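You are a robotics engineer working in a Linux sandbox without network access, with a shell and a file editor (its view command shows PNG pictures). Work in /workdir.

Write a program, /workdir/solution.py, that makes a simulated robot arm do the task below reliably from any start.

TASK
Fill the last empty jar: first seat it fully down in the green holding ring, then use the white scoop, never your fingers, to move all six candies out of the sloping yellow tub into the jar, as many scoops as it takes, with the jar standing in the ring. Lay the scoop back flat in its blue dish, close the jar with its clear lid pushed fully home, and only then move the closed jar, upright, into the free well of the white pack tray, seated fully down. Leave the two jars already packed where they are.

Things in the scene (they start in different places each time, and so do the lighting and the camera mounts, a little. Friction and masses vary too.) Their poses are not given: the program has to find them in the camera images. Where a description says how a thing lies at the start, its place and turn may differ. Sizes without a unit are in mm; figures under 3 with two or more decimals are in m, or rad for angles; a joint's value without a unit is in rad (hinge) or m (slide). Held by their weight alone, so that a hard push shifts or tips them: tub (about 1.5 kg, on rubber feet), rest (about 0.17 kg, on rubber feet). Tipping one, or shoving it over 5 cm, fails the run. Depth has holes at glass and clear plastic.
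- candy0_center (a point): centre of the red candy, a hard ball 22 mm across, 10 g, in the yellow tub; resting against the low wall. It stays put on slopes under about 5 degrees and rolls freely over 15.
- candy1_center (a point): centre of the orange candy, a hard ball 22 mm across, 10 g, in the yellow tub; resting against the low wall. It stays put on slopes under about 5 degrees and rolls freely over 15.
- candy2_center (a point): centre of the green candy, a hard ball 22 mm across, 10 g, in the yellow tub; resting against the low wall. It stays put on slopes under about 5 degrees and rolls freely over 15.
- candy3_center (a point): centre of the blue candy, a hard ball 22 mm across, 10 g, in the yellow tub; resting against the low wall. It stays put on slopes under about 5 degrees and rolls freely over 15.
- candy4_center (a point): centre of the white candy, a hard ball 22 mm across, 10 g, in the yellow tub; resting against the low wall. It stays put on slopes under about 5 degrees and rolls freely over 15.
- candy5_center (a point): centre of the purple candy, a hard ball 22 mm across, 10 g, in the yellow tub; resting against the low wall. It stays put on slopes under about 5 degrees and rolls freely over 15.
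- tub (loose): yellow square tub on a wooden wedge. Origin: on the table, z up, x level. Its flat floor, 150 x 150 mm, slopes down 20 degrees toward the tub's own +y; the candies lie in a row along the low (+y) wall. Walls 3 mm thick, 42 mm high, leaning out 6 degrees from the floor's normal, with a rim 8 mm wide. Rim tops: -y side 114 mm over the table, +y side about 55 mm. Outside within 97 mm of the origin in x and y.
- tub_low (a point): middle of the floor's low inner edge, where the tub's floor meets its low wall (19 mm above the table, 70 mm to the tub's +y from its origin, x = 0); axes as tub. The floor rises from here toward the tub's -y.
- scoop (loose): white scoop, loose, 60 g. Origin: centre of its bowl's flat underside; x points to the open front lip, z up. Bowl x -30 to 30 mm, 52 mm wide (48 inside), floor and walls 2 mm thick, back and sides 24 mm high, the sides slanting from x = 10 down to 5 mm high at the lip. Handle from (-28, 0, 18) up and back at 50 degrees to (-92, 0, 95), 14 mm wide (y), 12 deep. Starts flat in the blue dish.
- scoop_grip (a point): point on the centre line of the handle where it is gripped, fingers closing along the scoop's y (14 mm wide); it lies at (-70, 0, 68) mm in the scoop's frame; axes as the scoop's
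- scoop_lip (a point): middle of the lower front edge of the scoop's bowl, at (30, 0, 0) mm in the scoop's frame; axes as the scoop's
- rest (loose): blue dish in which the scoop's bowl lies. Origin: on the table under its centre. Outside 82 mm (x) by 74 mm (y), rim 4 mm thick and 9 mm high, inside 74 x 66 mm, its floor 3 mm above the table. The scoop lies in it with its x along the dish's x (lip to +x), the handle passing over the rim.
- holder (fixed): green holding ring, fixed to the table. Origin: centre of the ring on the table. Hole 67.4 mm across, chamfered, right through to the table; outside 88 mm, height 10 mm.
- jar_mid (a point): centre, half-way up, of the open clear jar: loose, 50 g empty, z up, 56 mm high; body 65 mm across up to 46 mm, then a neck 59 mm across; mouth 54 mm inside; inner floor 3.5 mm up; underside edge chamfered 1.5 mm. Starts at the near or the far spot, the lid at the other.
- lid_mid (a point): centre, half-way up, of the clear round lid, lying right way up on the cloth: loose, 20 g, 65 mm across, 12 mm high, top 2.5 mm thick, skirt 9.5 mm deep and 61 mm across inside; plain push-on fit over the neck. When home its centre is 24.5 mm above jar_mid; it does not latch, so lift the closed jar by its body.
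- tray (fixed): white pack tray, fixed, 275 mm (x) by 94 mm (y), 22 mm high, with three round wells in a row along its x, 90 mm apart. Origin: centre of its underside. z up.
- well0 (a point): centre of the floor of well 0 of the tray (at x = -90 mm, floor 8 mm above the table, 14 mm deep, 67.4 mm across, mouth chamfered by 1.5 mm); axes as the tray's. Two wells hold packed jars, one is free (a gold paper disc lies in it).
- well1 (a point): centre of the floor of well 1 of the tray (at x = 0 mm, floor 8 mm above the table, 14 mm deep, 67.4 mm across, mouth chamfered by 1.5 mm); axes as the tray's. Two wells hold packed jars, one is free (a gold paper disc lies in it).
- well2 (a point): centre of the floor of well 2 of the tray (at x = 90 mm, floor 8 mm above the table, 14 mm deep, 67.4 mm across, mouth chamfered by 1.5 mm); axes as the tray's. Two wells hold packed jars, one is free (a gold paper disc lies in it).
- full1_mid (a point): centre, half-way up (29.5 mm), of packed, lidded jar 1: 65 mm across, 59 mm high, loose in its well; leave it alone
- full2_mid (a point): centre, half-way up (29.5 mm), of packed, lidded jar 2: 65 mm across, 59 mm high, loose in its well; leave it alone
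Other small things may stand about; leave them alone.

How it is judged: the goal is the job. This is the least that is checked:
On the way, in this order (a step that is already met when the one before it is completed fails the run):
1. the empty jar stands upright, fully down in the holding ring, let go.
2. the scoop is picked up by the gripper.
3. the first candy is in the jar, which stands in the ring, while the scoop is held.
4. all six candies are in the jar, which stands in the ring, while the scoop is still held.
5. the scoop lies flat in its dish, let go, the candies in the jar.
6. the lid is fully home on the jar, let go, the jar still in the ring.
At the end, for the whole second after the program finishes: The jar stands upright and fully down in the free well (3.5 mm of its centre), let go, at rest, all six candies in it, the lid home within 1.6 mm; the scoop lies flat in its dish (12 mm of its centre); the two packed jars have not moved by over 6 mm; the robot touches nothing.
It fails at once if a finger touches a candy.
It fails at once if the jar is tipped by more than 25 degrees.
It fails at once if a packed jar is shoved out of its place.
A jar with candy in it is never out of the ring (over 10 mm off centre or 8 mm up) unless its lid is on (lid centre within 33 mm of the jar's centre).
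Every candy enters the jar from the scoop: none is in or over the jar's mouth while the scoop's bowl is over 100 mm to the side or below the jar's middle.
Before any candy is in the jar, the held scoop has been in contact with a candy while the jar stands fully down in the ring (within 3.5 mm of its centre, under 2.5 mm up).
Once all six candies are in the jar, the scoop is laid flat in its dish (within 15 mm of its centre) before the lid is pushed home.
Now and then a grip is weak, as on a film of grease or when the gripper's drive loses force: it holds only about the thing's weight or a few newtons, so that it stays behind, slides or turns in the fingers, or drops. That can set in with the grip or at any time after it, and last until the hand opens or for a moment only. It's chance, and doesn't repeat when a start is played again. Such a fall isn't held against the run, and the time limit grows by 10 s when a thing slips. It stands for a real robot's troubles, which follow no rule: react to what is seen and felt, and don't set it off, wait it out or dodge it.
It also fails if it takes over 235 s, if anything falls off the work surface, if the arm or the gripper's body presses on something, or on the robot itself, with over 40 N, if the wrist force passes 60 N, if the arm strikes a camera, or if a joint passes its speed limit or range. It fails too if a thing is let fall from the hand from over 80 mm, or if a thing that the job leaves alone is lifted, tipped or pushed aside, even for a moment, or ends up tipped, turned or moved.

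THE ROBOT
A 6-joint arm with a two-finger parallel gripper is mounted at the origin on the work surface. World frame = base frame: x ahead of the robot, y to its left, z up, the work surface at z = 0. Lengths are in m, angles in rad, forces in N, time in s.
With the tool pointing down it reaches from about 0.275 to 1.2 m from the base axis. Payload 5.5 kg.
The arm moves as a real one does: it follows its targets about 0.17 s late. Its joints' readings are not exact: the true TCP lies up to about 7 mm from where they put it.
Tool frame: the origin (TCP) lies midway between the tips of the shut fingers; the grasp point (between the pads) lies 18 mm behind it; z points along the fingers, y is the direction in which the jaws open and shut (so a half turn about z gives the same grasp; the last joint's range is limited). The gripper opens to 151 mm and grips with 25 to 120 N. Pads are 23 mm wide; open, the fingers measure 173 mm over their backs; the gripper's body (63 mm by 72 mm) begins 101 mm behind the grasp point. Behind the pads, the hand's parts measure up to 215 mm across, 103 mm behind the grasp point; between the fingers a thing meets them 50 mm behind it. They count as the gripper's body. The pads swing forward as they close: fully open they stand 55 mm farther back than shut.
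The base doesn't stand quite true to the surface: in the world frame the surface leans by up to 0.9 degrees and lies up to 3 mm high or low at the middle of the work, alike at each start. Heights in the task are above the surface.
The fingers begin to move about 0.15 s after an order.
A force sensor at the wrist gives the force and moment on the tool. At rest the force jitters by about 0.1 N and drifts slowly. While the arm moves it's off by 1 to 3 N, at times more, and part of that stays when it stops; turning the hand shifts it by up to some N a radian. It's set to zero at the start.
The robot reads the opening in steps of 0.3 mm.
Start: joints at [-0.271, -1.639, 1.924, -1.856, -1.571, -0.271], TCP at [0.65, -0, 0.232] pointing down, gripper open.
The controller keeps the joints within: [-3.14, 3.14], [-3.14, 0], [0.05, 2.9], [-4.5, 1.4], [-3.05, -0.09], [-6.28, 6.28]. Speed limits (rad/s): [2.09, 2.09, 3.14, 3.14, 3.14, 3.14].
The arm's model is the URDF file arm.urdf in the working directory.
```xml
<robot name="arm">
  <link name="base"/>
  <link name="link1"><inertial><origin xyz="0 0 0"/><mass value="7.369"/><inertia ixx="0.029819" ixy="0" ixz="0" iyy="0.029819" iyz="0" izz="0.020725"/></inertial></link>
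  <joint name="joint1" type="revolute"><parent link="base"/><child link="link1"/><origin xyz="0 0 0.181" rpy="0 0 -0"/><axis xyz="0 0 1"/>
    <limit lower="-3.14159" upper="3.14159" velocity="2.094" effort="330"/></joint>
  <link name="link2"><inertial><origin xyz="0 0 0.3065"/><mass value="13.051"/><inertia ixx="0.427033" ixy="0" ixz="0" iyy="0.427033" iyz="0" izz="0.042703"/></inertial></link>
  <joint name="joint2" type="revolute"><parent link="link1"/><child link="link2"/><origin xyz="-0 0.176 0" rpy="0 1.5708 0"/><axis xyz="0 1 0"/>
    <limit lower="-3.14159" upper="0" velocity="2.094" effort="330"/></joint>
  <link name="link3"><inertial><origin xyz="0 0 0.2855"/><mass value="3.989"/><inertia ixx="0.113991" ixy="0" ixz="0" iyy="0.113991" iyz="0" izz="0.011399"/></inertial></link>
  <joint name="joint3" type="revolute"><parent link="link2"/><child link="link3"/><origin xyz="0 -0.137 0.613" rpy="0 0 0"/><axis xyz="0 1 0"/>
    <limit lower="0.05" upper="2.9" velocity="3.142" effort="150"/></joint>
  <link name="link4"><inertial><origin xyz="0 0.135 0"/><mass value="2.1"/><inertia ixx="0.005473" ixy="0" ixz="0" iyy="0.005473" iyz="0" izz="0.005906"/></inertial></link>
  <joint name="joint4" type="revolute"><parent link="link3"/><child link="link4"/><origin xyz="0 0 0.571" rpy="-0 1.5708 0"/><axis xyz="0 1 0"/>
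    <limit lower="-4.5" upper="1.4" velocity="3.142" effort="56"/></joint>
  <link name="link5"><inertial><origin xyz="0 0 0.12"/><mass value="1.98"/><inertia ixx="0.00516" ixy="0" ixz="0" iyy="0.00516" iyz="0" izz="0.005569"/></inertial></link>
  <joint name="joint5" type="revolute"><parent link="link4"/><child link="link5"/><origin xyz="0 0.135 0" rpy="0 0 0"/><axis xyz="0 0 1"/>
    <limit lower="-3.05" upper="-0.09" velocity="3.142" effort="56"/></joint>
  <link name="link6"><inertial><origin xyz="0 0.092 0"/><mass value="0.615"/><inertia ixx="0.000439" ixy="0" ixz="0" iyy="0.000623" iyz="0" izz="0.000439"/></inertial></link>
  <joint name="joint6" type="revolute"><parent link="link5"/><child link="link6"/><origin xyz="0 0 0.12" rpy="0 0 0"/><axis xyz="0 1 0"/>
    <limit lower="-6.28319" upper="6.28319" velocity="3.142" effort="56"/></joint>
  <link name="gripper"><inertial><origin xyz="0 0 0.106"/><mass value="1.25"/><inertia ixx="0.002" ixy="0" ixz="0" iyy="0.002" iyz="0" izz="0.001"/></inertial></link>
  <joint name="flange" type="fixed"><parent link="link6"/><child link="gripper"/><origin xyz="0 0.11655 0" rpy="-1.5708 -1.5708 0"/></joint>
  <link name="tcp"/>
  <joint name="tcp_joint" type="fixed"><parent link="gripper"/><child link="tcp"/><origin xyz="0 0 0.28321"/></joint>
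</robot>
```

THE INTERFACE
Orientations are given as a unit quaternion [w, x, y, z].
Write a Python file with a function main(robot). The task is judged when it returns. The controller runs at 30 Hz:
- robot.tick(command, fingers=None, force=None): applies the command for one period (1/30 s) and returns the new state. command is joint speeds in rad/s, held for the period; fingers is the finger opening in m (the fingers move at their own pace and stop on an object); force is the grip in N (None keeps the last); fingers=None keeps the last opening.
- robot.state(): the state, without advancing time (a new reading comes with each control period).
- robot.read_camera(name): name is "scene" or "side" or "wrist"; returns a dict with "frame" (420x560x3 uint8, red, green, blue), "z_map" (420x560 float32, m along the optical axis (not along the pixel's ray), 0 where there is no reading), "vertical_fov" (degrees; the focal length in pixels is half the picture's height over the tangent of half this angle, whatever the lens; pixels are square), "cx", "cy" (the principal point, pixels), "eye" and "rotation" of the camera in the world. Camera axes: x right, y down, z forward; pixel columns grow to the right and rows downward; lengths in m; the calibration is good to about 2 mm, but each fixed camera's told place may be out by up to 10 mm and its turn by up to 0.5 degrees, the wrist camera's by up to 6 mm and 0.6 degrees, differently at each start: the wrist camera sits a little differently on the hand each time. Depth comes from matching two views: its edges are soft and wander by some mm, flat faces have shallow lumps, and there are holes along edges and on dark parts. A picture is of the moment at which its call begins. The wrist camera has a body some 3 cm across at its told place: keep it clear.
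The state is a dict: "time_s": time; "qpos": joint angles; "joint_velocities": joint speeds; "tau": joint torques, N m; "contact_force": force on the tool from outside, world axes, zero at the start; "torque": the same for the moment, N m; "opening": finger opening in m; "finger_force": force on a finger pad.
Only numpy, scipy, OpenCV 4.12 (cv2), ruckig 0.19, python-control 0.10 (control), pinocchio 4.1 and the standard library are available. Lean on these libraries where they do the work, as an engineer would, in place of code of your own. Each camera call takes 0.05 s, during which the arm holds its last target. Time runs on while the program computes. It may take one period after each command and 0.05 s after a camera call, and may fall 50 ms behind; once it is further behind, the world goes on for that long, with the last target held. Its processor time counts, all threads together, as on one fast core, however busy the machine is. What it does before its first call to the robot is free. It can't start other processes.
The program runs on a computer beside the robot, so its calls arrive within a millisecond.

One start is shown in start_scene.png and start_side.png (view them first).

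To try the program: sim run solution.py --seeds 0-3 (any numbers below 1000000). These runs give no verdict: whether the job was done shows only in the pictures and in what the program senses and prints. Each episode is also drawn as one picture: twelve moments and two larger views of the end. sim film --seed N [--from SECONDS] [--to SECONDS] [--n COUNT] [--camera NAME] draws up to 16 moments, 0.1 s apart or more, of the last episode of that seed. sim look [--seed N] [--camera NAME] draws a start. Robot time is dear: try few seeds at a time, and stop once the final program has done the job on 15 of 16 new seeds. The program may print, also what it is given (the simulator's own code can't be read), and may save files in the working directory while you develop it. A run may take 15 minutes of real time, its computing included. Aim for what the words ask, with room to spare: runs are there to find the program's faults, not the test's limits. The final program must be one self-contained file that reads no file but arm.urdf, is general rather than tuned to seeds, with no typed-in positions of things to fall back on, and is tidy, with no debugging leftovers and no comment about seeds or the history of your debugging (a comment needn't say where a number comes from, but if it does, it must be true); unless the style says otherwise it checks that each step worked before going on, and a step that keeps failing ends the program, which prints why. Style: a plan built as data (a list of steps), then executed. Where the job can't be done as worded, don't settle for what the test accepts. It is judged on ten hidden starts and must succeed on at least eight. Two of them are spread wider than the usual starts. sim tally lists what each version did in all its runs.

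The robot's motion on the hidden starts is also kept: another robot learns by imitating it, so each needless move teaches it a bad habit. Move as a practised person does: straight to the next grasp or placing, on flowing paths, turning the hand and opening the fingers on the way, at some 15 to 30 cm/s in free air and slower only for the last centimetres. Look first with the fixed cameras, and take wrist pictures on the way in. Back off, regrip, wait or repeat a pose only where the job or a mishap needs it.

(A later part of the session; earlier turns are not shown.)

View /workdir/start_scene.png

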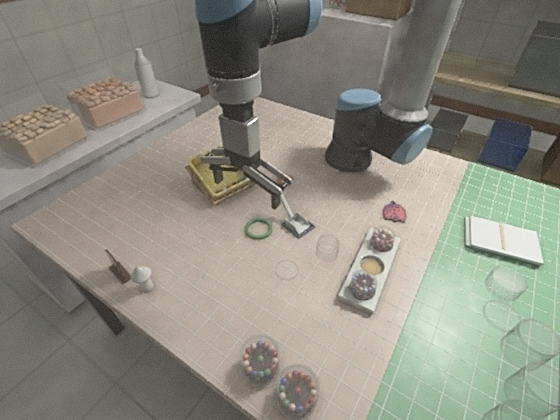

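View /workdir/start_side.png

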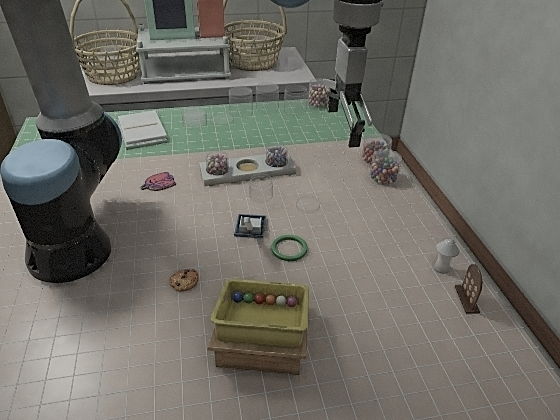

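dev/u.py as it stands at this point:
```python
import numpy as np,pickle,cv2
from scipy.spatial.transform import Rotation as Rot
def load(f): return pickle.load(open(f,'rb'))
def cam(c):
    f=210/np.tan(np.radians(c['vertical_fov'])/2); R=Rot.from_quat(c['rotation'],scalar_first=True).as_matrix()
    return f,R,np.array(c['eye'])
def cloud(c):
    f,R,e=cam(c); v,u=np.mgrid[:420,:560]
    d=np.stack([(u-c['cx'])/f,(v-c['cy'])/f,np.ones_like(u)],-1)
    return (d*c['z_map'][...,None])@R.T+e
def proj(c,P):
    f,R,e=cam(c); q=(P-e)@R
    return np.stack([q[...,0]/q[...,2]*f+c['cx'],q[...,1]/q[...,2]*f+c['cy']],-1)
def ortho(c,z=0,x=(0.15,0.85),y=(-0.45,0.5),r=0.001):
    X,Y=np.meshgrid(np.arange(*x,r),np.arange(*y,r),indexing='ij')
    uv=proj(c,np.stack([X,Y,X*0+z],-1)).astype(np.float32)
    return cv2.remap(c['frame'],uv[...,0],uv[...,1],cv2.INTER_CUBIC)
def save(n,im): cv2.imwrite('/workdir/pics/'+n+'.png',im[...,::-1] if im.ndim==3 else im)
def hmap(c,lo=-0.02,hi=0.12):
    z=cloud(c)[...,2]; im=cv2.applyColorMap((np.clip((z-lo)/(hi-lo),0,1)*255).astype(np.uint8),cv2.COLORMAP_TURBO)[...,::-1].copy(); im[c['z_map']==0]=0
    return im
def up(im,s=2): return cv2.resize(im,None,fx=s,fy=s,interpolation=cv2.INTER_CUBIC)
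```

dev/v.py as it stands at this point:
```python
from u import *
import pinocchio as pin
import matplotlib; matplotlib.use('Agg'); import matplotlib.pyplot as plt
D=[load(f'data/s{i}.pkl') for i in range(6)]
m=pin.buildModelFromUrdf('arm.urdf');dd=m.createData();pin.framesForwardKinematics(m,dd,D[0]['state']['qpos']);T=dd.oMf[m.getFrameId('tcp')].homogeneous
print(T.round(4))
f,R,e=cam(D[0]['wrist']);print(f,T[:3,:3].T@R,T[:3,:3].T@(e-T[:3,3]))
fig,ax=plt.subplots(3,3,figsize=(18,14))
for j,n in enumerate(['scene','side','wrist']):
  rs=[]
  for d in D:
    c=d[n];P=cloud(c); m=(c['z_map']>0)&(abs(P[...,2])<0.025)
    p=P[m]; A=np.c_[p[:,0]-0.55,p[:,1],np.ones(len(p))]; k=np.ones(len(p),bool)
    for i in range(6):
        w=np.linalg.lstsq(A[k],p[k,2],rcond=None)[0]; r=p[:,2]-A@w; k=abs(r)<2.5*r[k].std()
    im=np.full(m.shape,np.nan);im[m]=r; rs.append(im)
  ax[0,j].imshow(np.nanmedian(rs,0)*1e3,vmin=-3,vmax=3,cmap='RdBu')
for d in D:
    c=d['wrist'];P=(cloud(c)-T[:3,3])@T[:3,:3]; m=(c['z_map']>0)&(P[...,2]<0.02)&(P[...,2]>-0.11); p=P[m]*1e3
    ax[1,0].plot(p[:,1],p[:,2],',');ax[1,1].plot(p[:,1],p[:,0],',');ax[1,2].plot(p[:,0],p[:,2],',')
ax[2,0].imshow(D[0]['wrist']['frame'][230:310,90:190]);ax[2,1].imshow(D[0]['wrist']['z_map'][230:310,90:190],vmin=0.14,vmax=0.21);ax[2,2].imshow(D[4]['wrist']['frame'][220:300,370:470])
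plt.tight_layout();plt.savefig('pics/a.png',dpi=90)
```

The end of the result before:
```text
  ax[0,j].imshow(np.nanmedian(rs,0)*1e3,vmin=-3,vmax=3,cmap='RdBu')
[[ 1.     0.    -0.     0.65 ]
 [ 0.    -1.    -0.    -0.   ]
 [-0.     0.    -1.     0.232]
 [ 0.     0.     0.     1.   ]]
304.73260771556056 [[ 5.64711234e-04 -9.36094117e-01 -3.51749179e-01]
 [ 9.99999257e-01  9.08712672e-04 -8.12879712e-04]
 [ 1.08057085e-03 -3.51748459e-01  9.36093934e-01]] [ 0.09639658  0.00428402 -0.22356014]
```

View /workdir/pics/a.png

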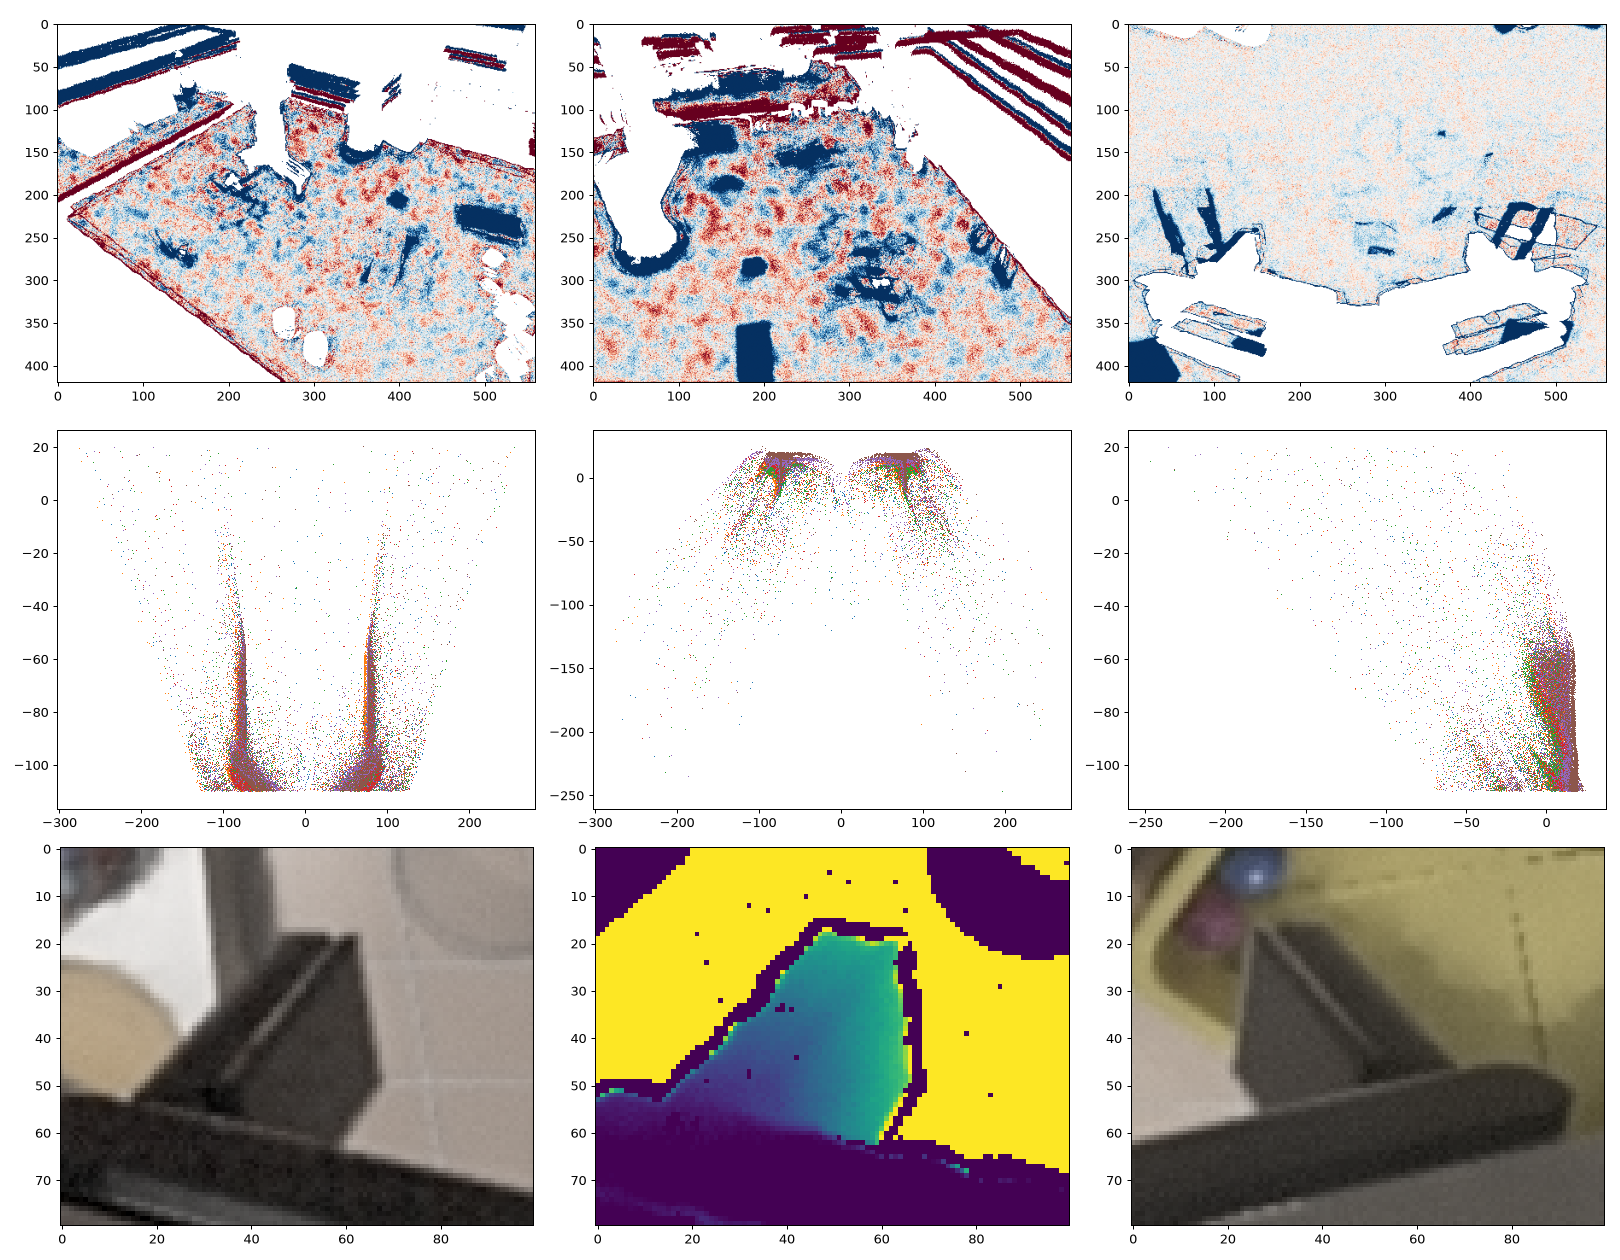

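```bash
cd /workdir; cat > dev/v.py <<'E'
from u import *
import matplotlib; matplotlib.use('Agg'); import matplotlib.pyplot as plt
D=[load(f'data/s{i}.pkl') for i in range(6)]
T=np.array([[1,0,0,.65],[0,-1,0,0],[0,0,-1,.232],[0,0,0,1.]])
fig,ax=plt.subplots(4,1,figsize=(16,22))
c=D[4]['wrist'];P=(cloud(c)-T[:3,3])@T[:3,:3]*1e3;P[c['z_map']==0]=np.nan
ax[0].imshow((c['frame']/255.)**0.6);plt.colorbar(ax[1].imshow(P[...,0],vmin=5,vmax=45,cmap='nipy_spectral'));plt.colorbar(ax[2].imshow(P[...,2],vmin=-190,vmax=-40,cmap='nipy_spectral'))
for a in ax[:3]:a.set_ylim(420,220)
for d in D:
    c=d['wrist'];P=(cloud(c)-T[:3,3])@T[:3,:3]*1e3; m=(c['z_map']>0)&(c['z_map']<.22)
    ax[3].hist(P[m][:,0],np.arange(0,45,.2),histtype='step')
plt.tight_layout();plt.savefig('pics/a.png',dpi=90)
E
python3 dev/v.py 2>&1 | grep -v Warn
```

View /workdir/pics/a.png

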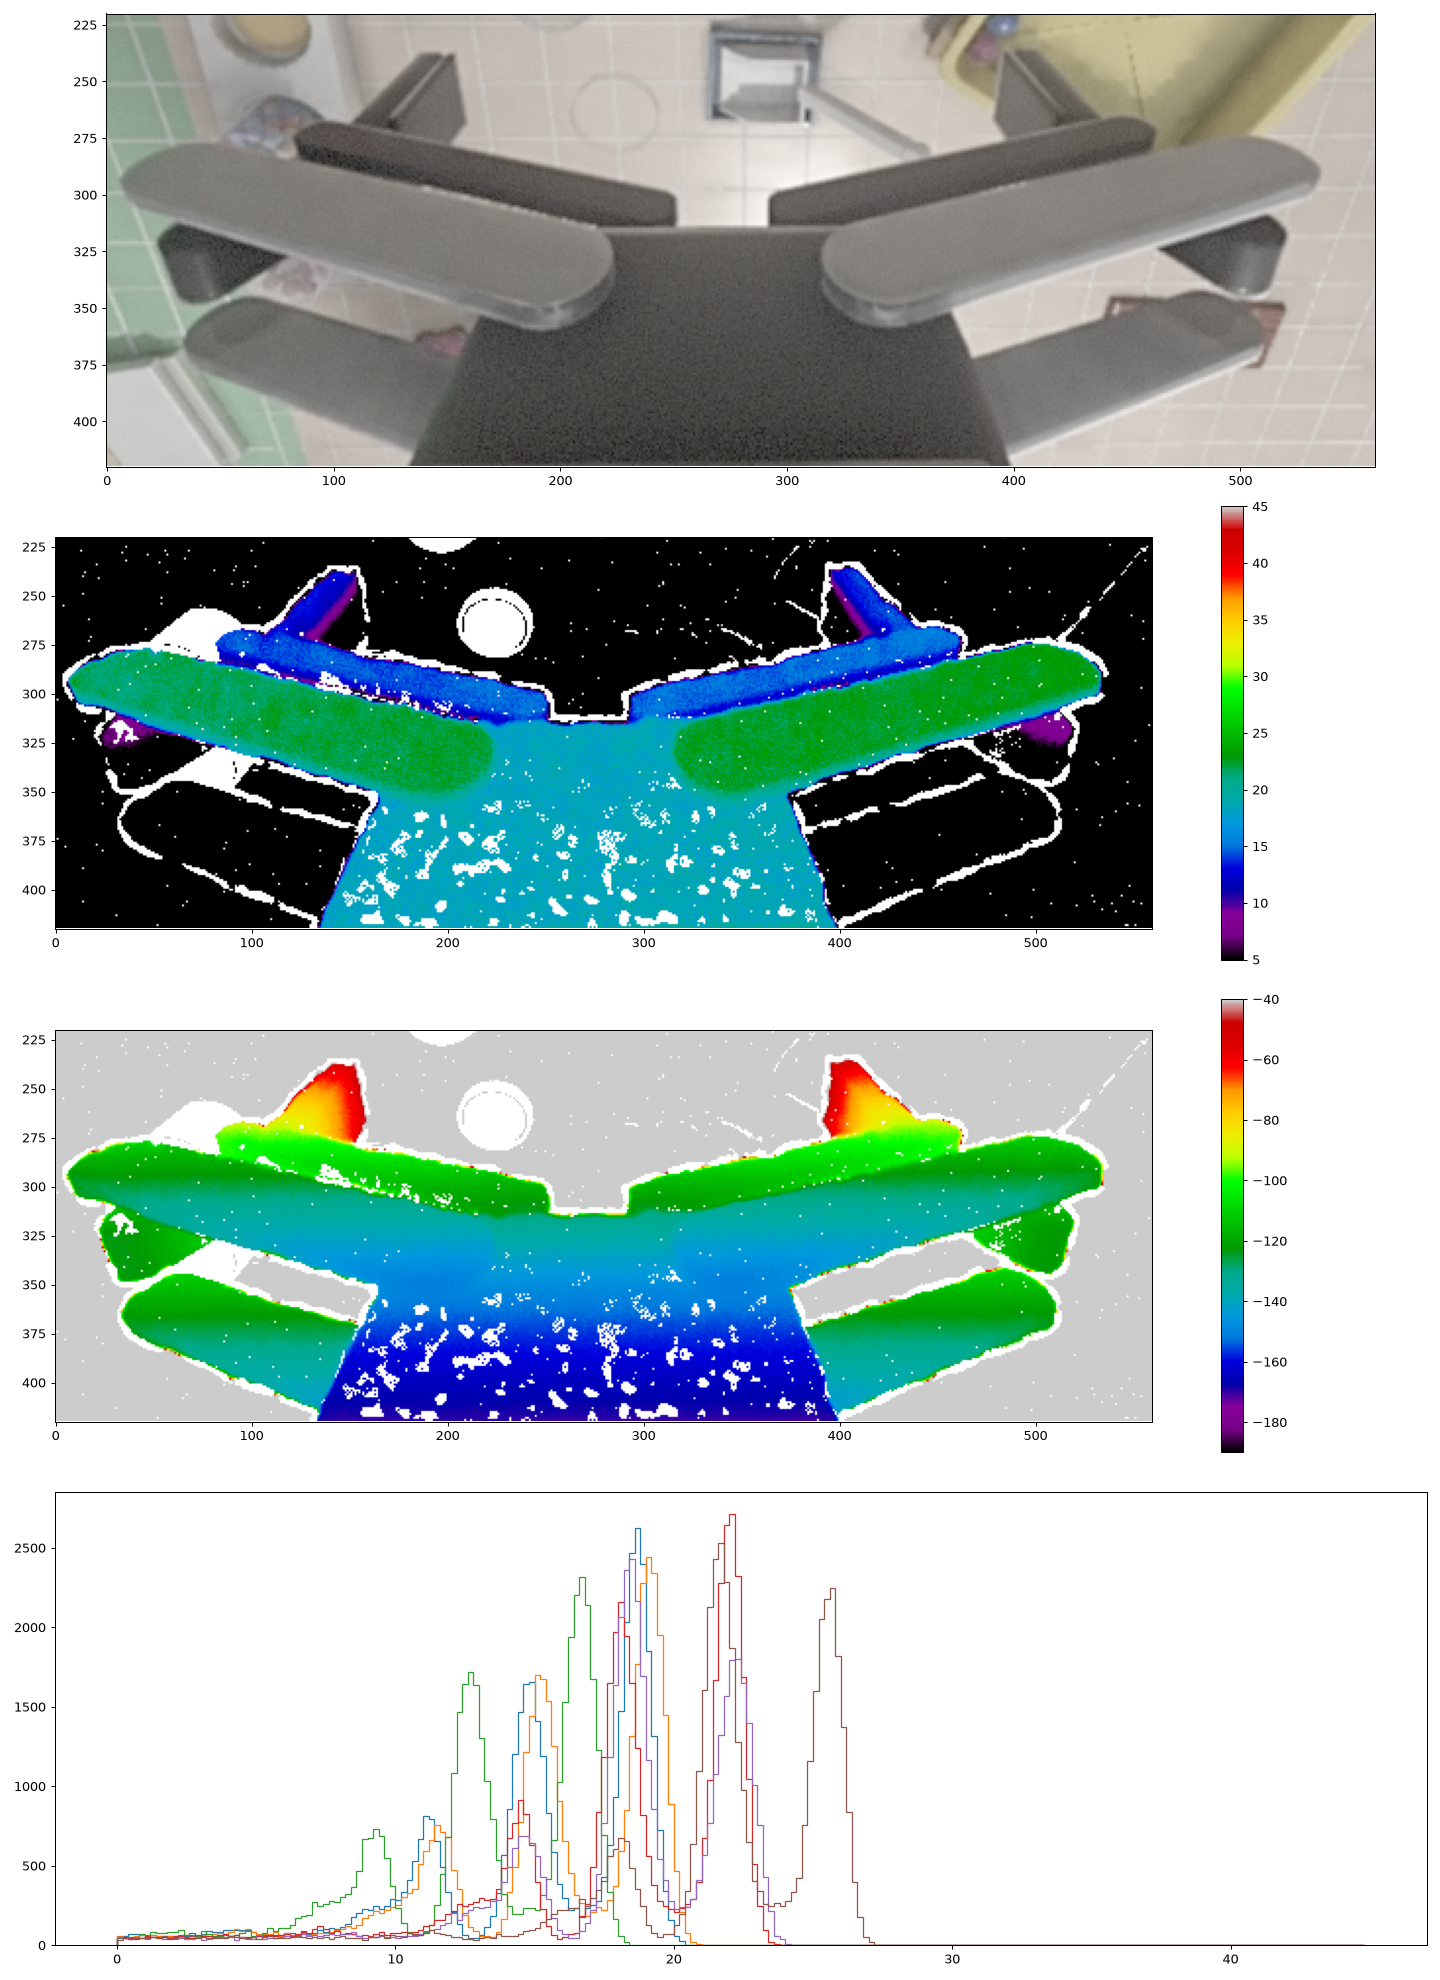

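```bash
cd /workdir; cat > dev/ex.py <<'E'
import numpy as np, pickle, time, pinocchio as pin
from collections import deque
from scipy.spatial.transform import Rotation
DT=1/30
FLIP=np.diag([1.,-1,-1,1])
def frame(p,yaw=0,pitch=0,roll=0):
    T=np.eye(4);T[:3,:3]=pin.rpy.rpyToMatrix(roll,pitch,yaw);T[:3,3]=p;return T
class Arm:
    def __init__(s,robot):
        s.m=pin.buildModelFromUrdf('arm.urdf');s.d=s.m.createData();s.id=s.m.getFrameId('tcp');s.r=robot
        s.st=robot.state();s.q=s.st['qpos'].copy();s.x=np.array([.65,0,.232,0,0,0]);s.h=deque([s.x]*9,9);s.w=np.hanning(11)[1:-1];s.w/=s.w.sum()
        s.log=[];s.pics=[];s.f=None;s.F=None
    def tick(s):
        s.h.append(s.x.copy());x=s.w@np.array(s.h);G=pin.SE3(frame(x[:3],*x[3:])@FLIP);q=s.q.copy()
        for i in range(3):
            J=pin.computeFrameJacobian(s.m,s.d,q,s.id);pin.framesForwardKinematics(s.m,s.d,q)
            q+=np.linalg.solve(J,pin.log6(s.d.oMf[s.id].actInv(G)).vector)
        s.st=s.r.tick((q-s.q)/DT,s.f,s.F);s.q=q
        pin.framesForwardKinematics(s.m,s.d,s.st['qpos']);s.T=s.d.oMf[s.id].homogeneous@FLIP
        s.log.append(dict(s.st,x=x,T=s.T,qc=q))
    def go(s,x,v=.25,wait=20,mid=None):
        x=np.array(list(x)+[0]*(6-len(x)),float);a=s.x.copy();n=int(max(np.linalg.norm(x[:3]-a[:3])/v,abs(x[3:]-a[3:]).max()/1.)/DT)+1
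        for i in range(n):
            s.x=a+(x-a)*(i+1)/n;s.tick()
            if mid and i==n-1:s.pic(mid)
        s.wait(wait)
    def wait(s,n):
        for i in range(n):s.tick()
    def pic(s,tag,n='wrist'):
        st=s.r.state();c=s.r.read_camera(n);s.pics.append(dict(c,tag=tag,name=n,st=st,T=s.T))
def main(robot):
    a=Arm(robot);a.tick();a.pic('start');h=np.pi/2
    a.f=0;a.F=25;a.go([.58,-.04,.1]);a.wait(20);a.pic('shut')
    a.go([.58,-.04,.02]);f0=a.st['contact_force'][2]
    for i in range(300):
        a.x[2]-=.005*DT;a.tick()
        if a.st['contact_force'][2]-f0>4:break
    a.x=a.log[-1]['x'].copy();a.h.extend([a.x.copy()]*9);a.wait(15);a.pic('touch')
    a.go([.58,-.04,.12]);a.f=.095
    a.go([.553,.143,.12],mid='jarmoving');a.pic('jar120');a.go([.553,.143,.07]);a.pic('jar70');a.go([.553,.143,.015],.1);a.pic('jar15')
    a.f=0;a.F=40;a.wait(30);a.pic('jargrip');a.go([.553,.143,.08],.1);a.pic('jarup');a.go([.625,.032,.08]);a.pic('ring80');a.go([.625,.032,.04]);a.pic('ring40')
    a.go([.553,.143,.04]);a.go([.553,.143,.0155],.05);a.f=.095;a.wait(20);a.go([.553,.143,.09])
    a.go([.657,.156,.09]);a.pic('lid90');a.go([.657,.156,.04]);a.pic('lid40');z=min(l['T'][2,3] for l in a.log);print('z',z)
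    a.go([.657,.156,z-.002],.05);a.f=0;a.wait(30);a.pic('lidgrip');a.go([.657,.156,.11]);a.pic('lidup');a.go([.553,.143,.11]);a.pic('lidover110');a.go([.553,.143,.065]);a.pic('lidover65')
    a.go([.657,.156,.065]);a.go([.657,.156,z-.0015],.05);a.f=.095;a.wait(20);a.go([.657,.156,.12]);a.go([.46,.305,.12]);a.pic('well')
    a.f=.045;a.go([.556,-.221,.17,h]);a.pic('scoop170');a.go([.556,-.221,.11,h]);a.pic('scoop110');a.go([.556,-.221,.05,h],.1);a.pic('scoop50')
    a.f=0;a.F=80;a.wait(30);a.pic('scoopgrip');a.go([.556,-.221,.2,h]);a.pic('scoopup');a.go([.47,-.43,.22,h-.2,.35]);a.pic('tub');a.pic('tub','side');a.pic('tub','scene')
    pickle.dump((a.log,a.pics),open('data/ex.pkl','wb'))
E
time sim run dev/ex.py --seeds 0; ls -R pics
cat > dev/v.py <<'E'
from u import *
import matplotlib; matplotlib.use('Agg'); import matplotlib.pyplot as plt
L,P=load('data/ex.pkl')
t=np.array([l['time_s'] for l in L]);g=lambda k:np.array([l[k] for l in L])
fig,ax=plt.subplots(6,1,figsize=(18,16))
ax[0].plot(t,g('contact_force'));ax[1].plot(t,g('opening')*1e3,t,g('finger_force'));ax[2].plot(t,(g('T')[:,:3,3]-g('x')[:,:3])*1e3);ax[2].set_ylim(-2,2);ax[3].plot(t,g('torque'))
i=g('contact_force')[:300,2].argmax();s=slice(i-30,i+25)
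ax[4].plot(t[s],g('x')[s,2]*1e3,'.-',t[s],g('T')[s,2,3]*1e3,'.-');ax[4].set_ylim(g('x')[s,2].min()*1e3-1,g('x')[s,2].min()*1e3+5);ax[4].twinx().plot(t[s],g('contact_force')[s,2],'k.-')
s=(t>8)&(t<13);ax[5].plot(t[s][1:],np.diff(g('x')[s,:3],axis=0)/np.diff(t[s])[:,None],'--',t[s][1:],np.diff(g('T')[s,:3,3],axis=0)/np.diff(t[s])[:,None],'.-')
for a in ax:a.grid()
plt.tight_layout();plt.savefig('pics/a.png',dpi=90)
print([p['tag'] for p in P])
def sheet(n,tags):
    Q=[[p for p in P if p['tag']==k][0] for k in tags]
    save(n,np.vstack([np.hstack([f(p) for p in Q[j:j+3]]) for j in range(0,len(Q),3) for f in (lambda p:p['frame'],hmap)]))
sheet('b',['jarmoving','jar70','ring40','lid40','lidover110','lidover65']);sheet('c',['touch','well','scoop110','scoopgrip','scoopup','tub'])
E
python3 dev/v.py
```

View /workdir/pics/a.png

View /workdir/pics/b.png

View /workdir/pics/c.png

```text
seed 0: ran (46.28 s, 0.17 s of it while the program computed)
  peaks (forces smoothed over 0.04 s; joint_speed as a share of its limit): {'wrist_N': 33.51, 'joint_speed': 0.39}
  printed:
    z 0.0021920585854062757
seed 0 drawn, picture: /workdir/pics/film_7_0.png
1 run
pics:
a.png
b.png
film_7_0.png
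['start', 'shut', 'touch', 'jarmoving', 'jar120', 'jar70', 'jar15', 'jargrip', 'jarup', 'ring80', 'ring40', 'lid90', 'lid40', 'lidgrip', 'lidup', 'lidover110', 'lidover65', 'well', 'scoop170', 'scoop110', 'scoop50', 'scoopgrip', 'scoopup', 'tub', 'tub', 'tub']

real	2m58.129s
user	0m0.082s
sys	0m0.012s
```

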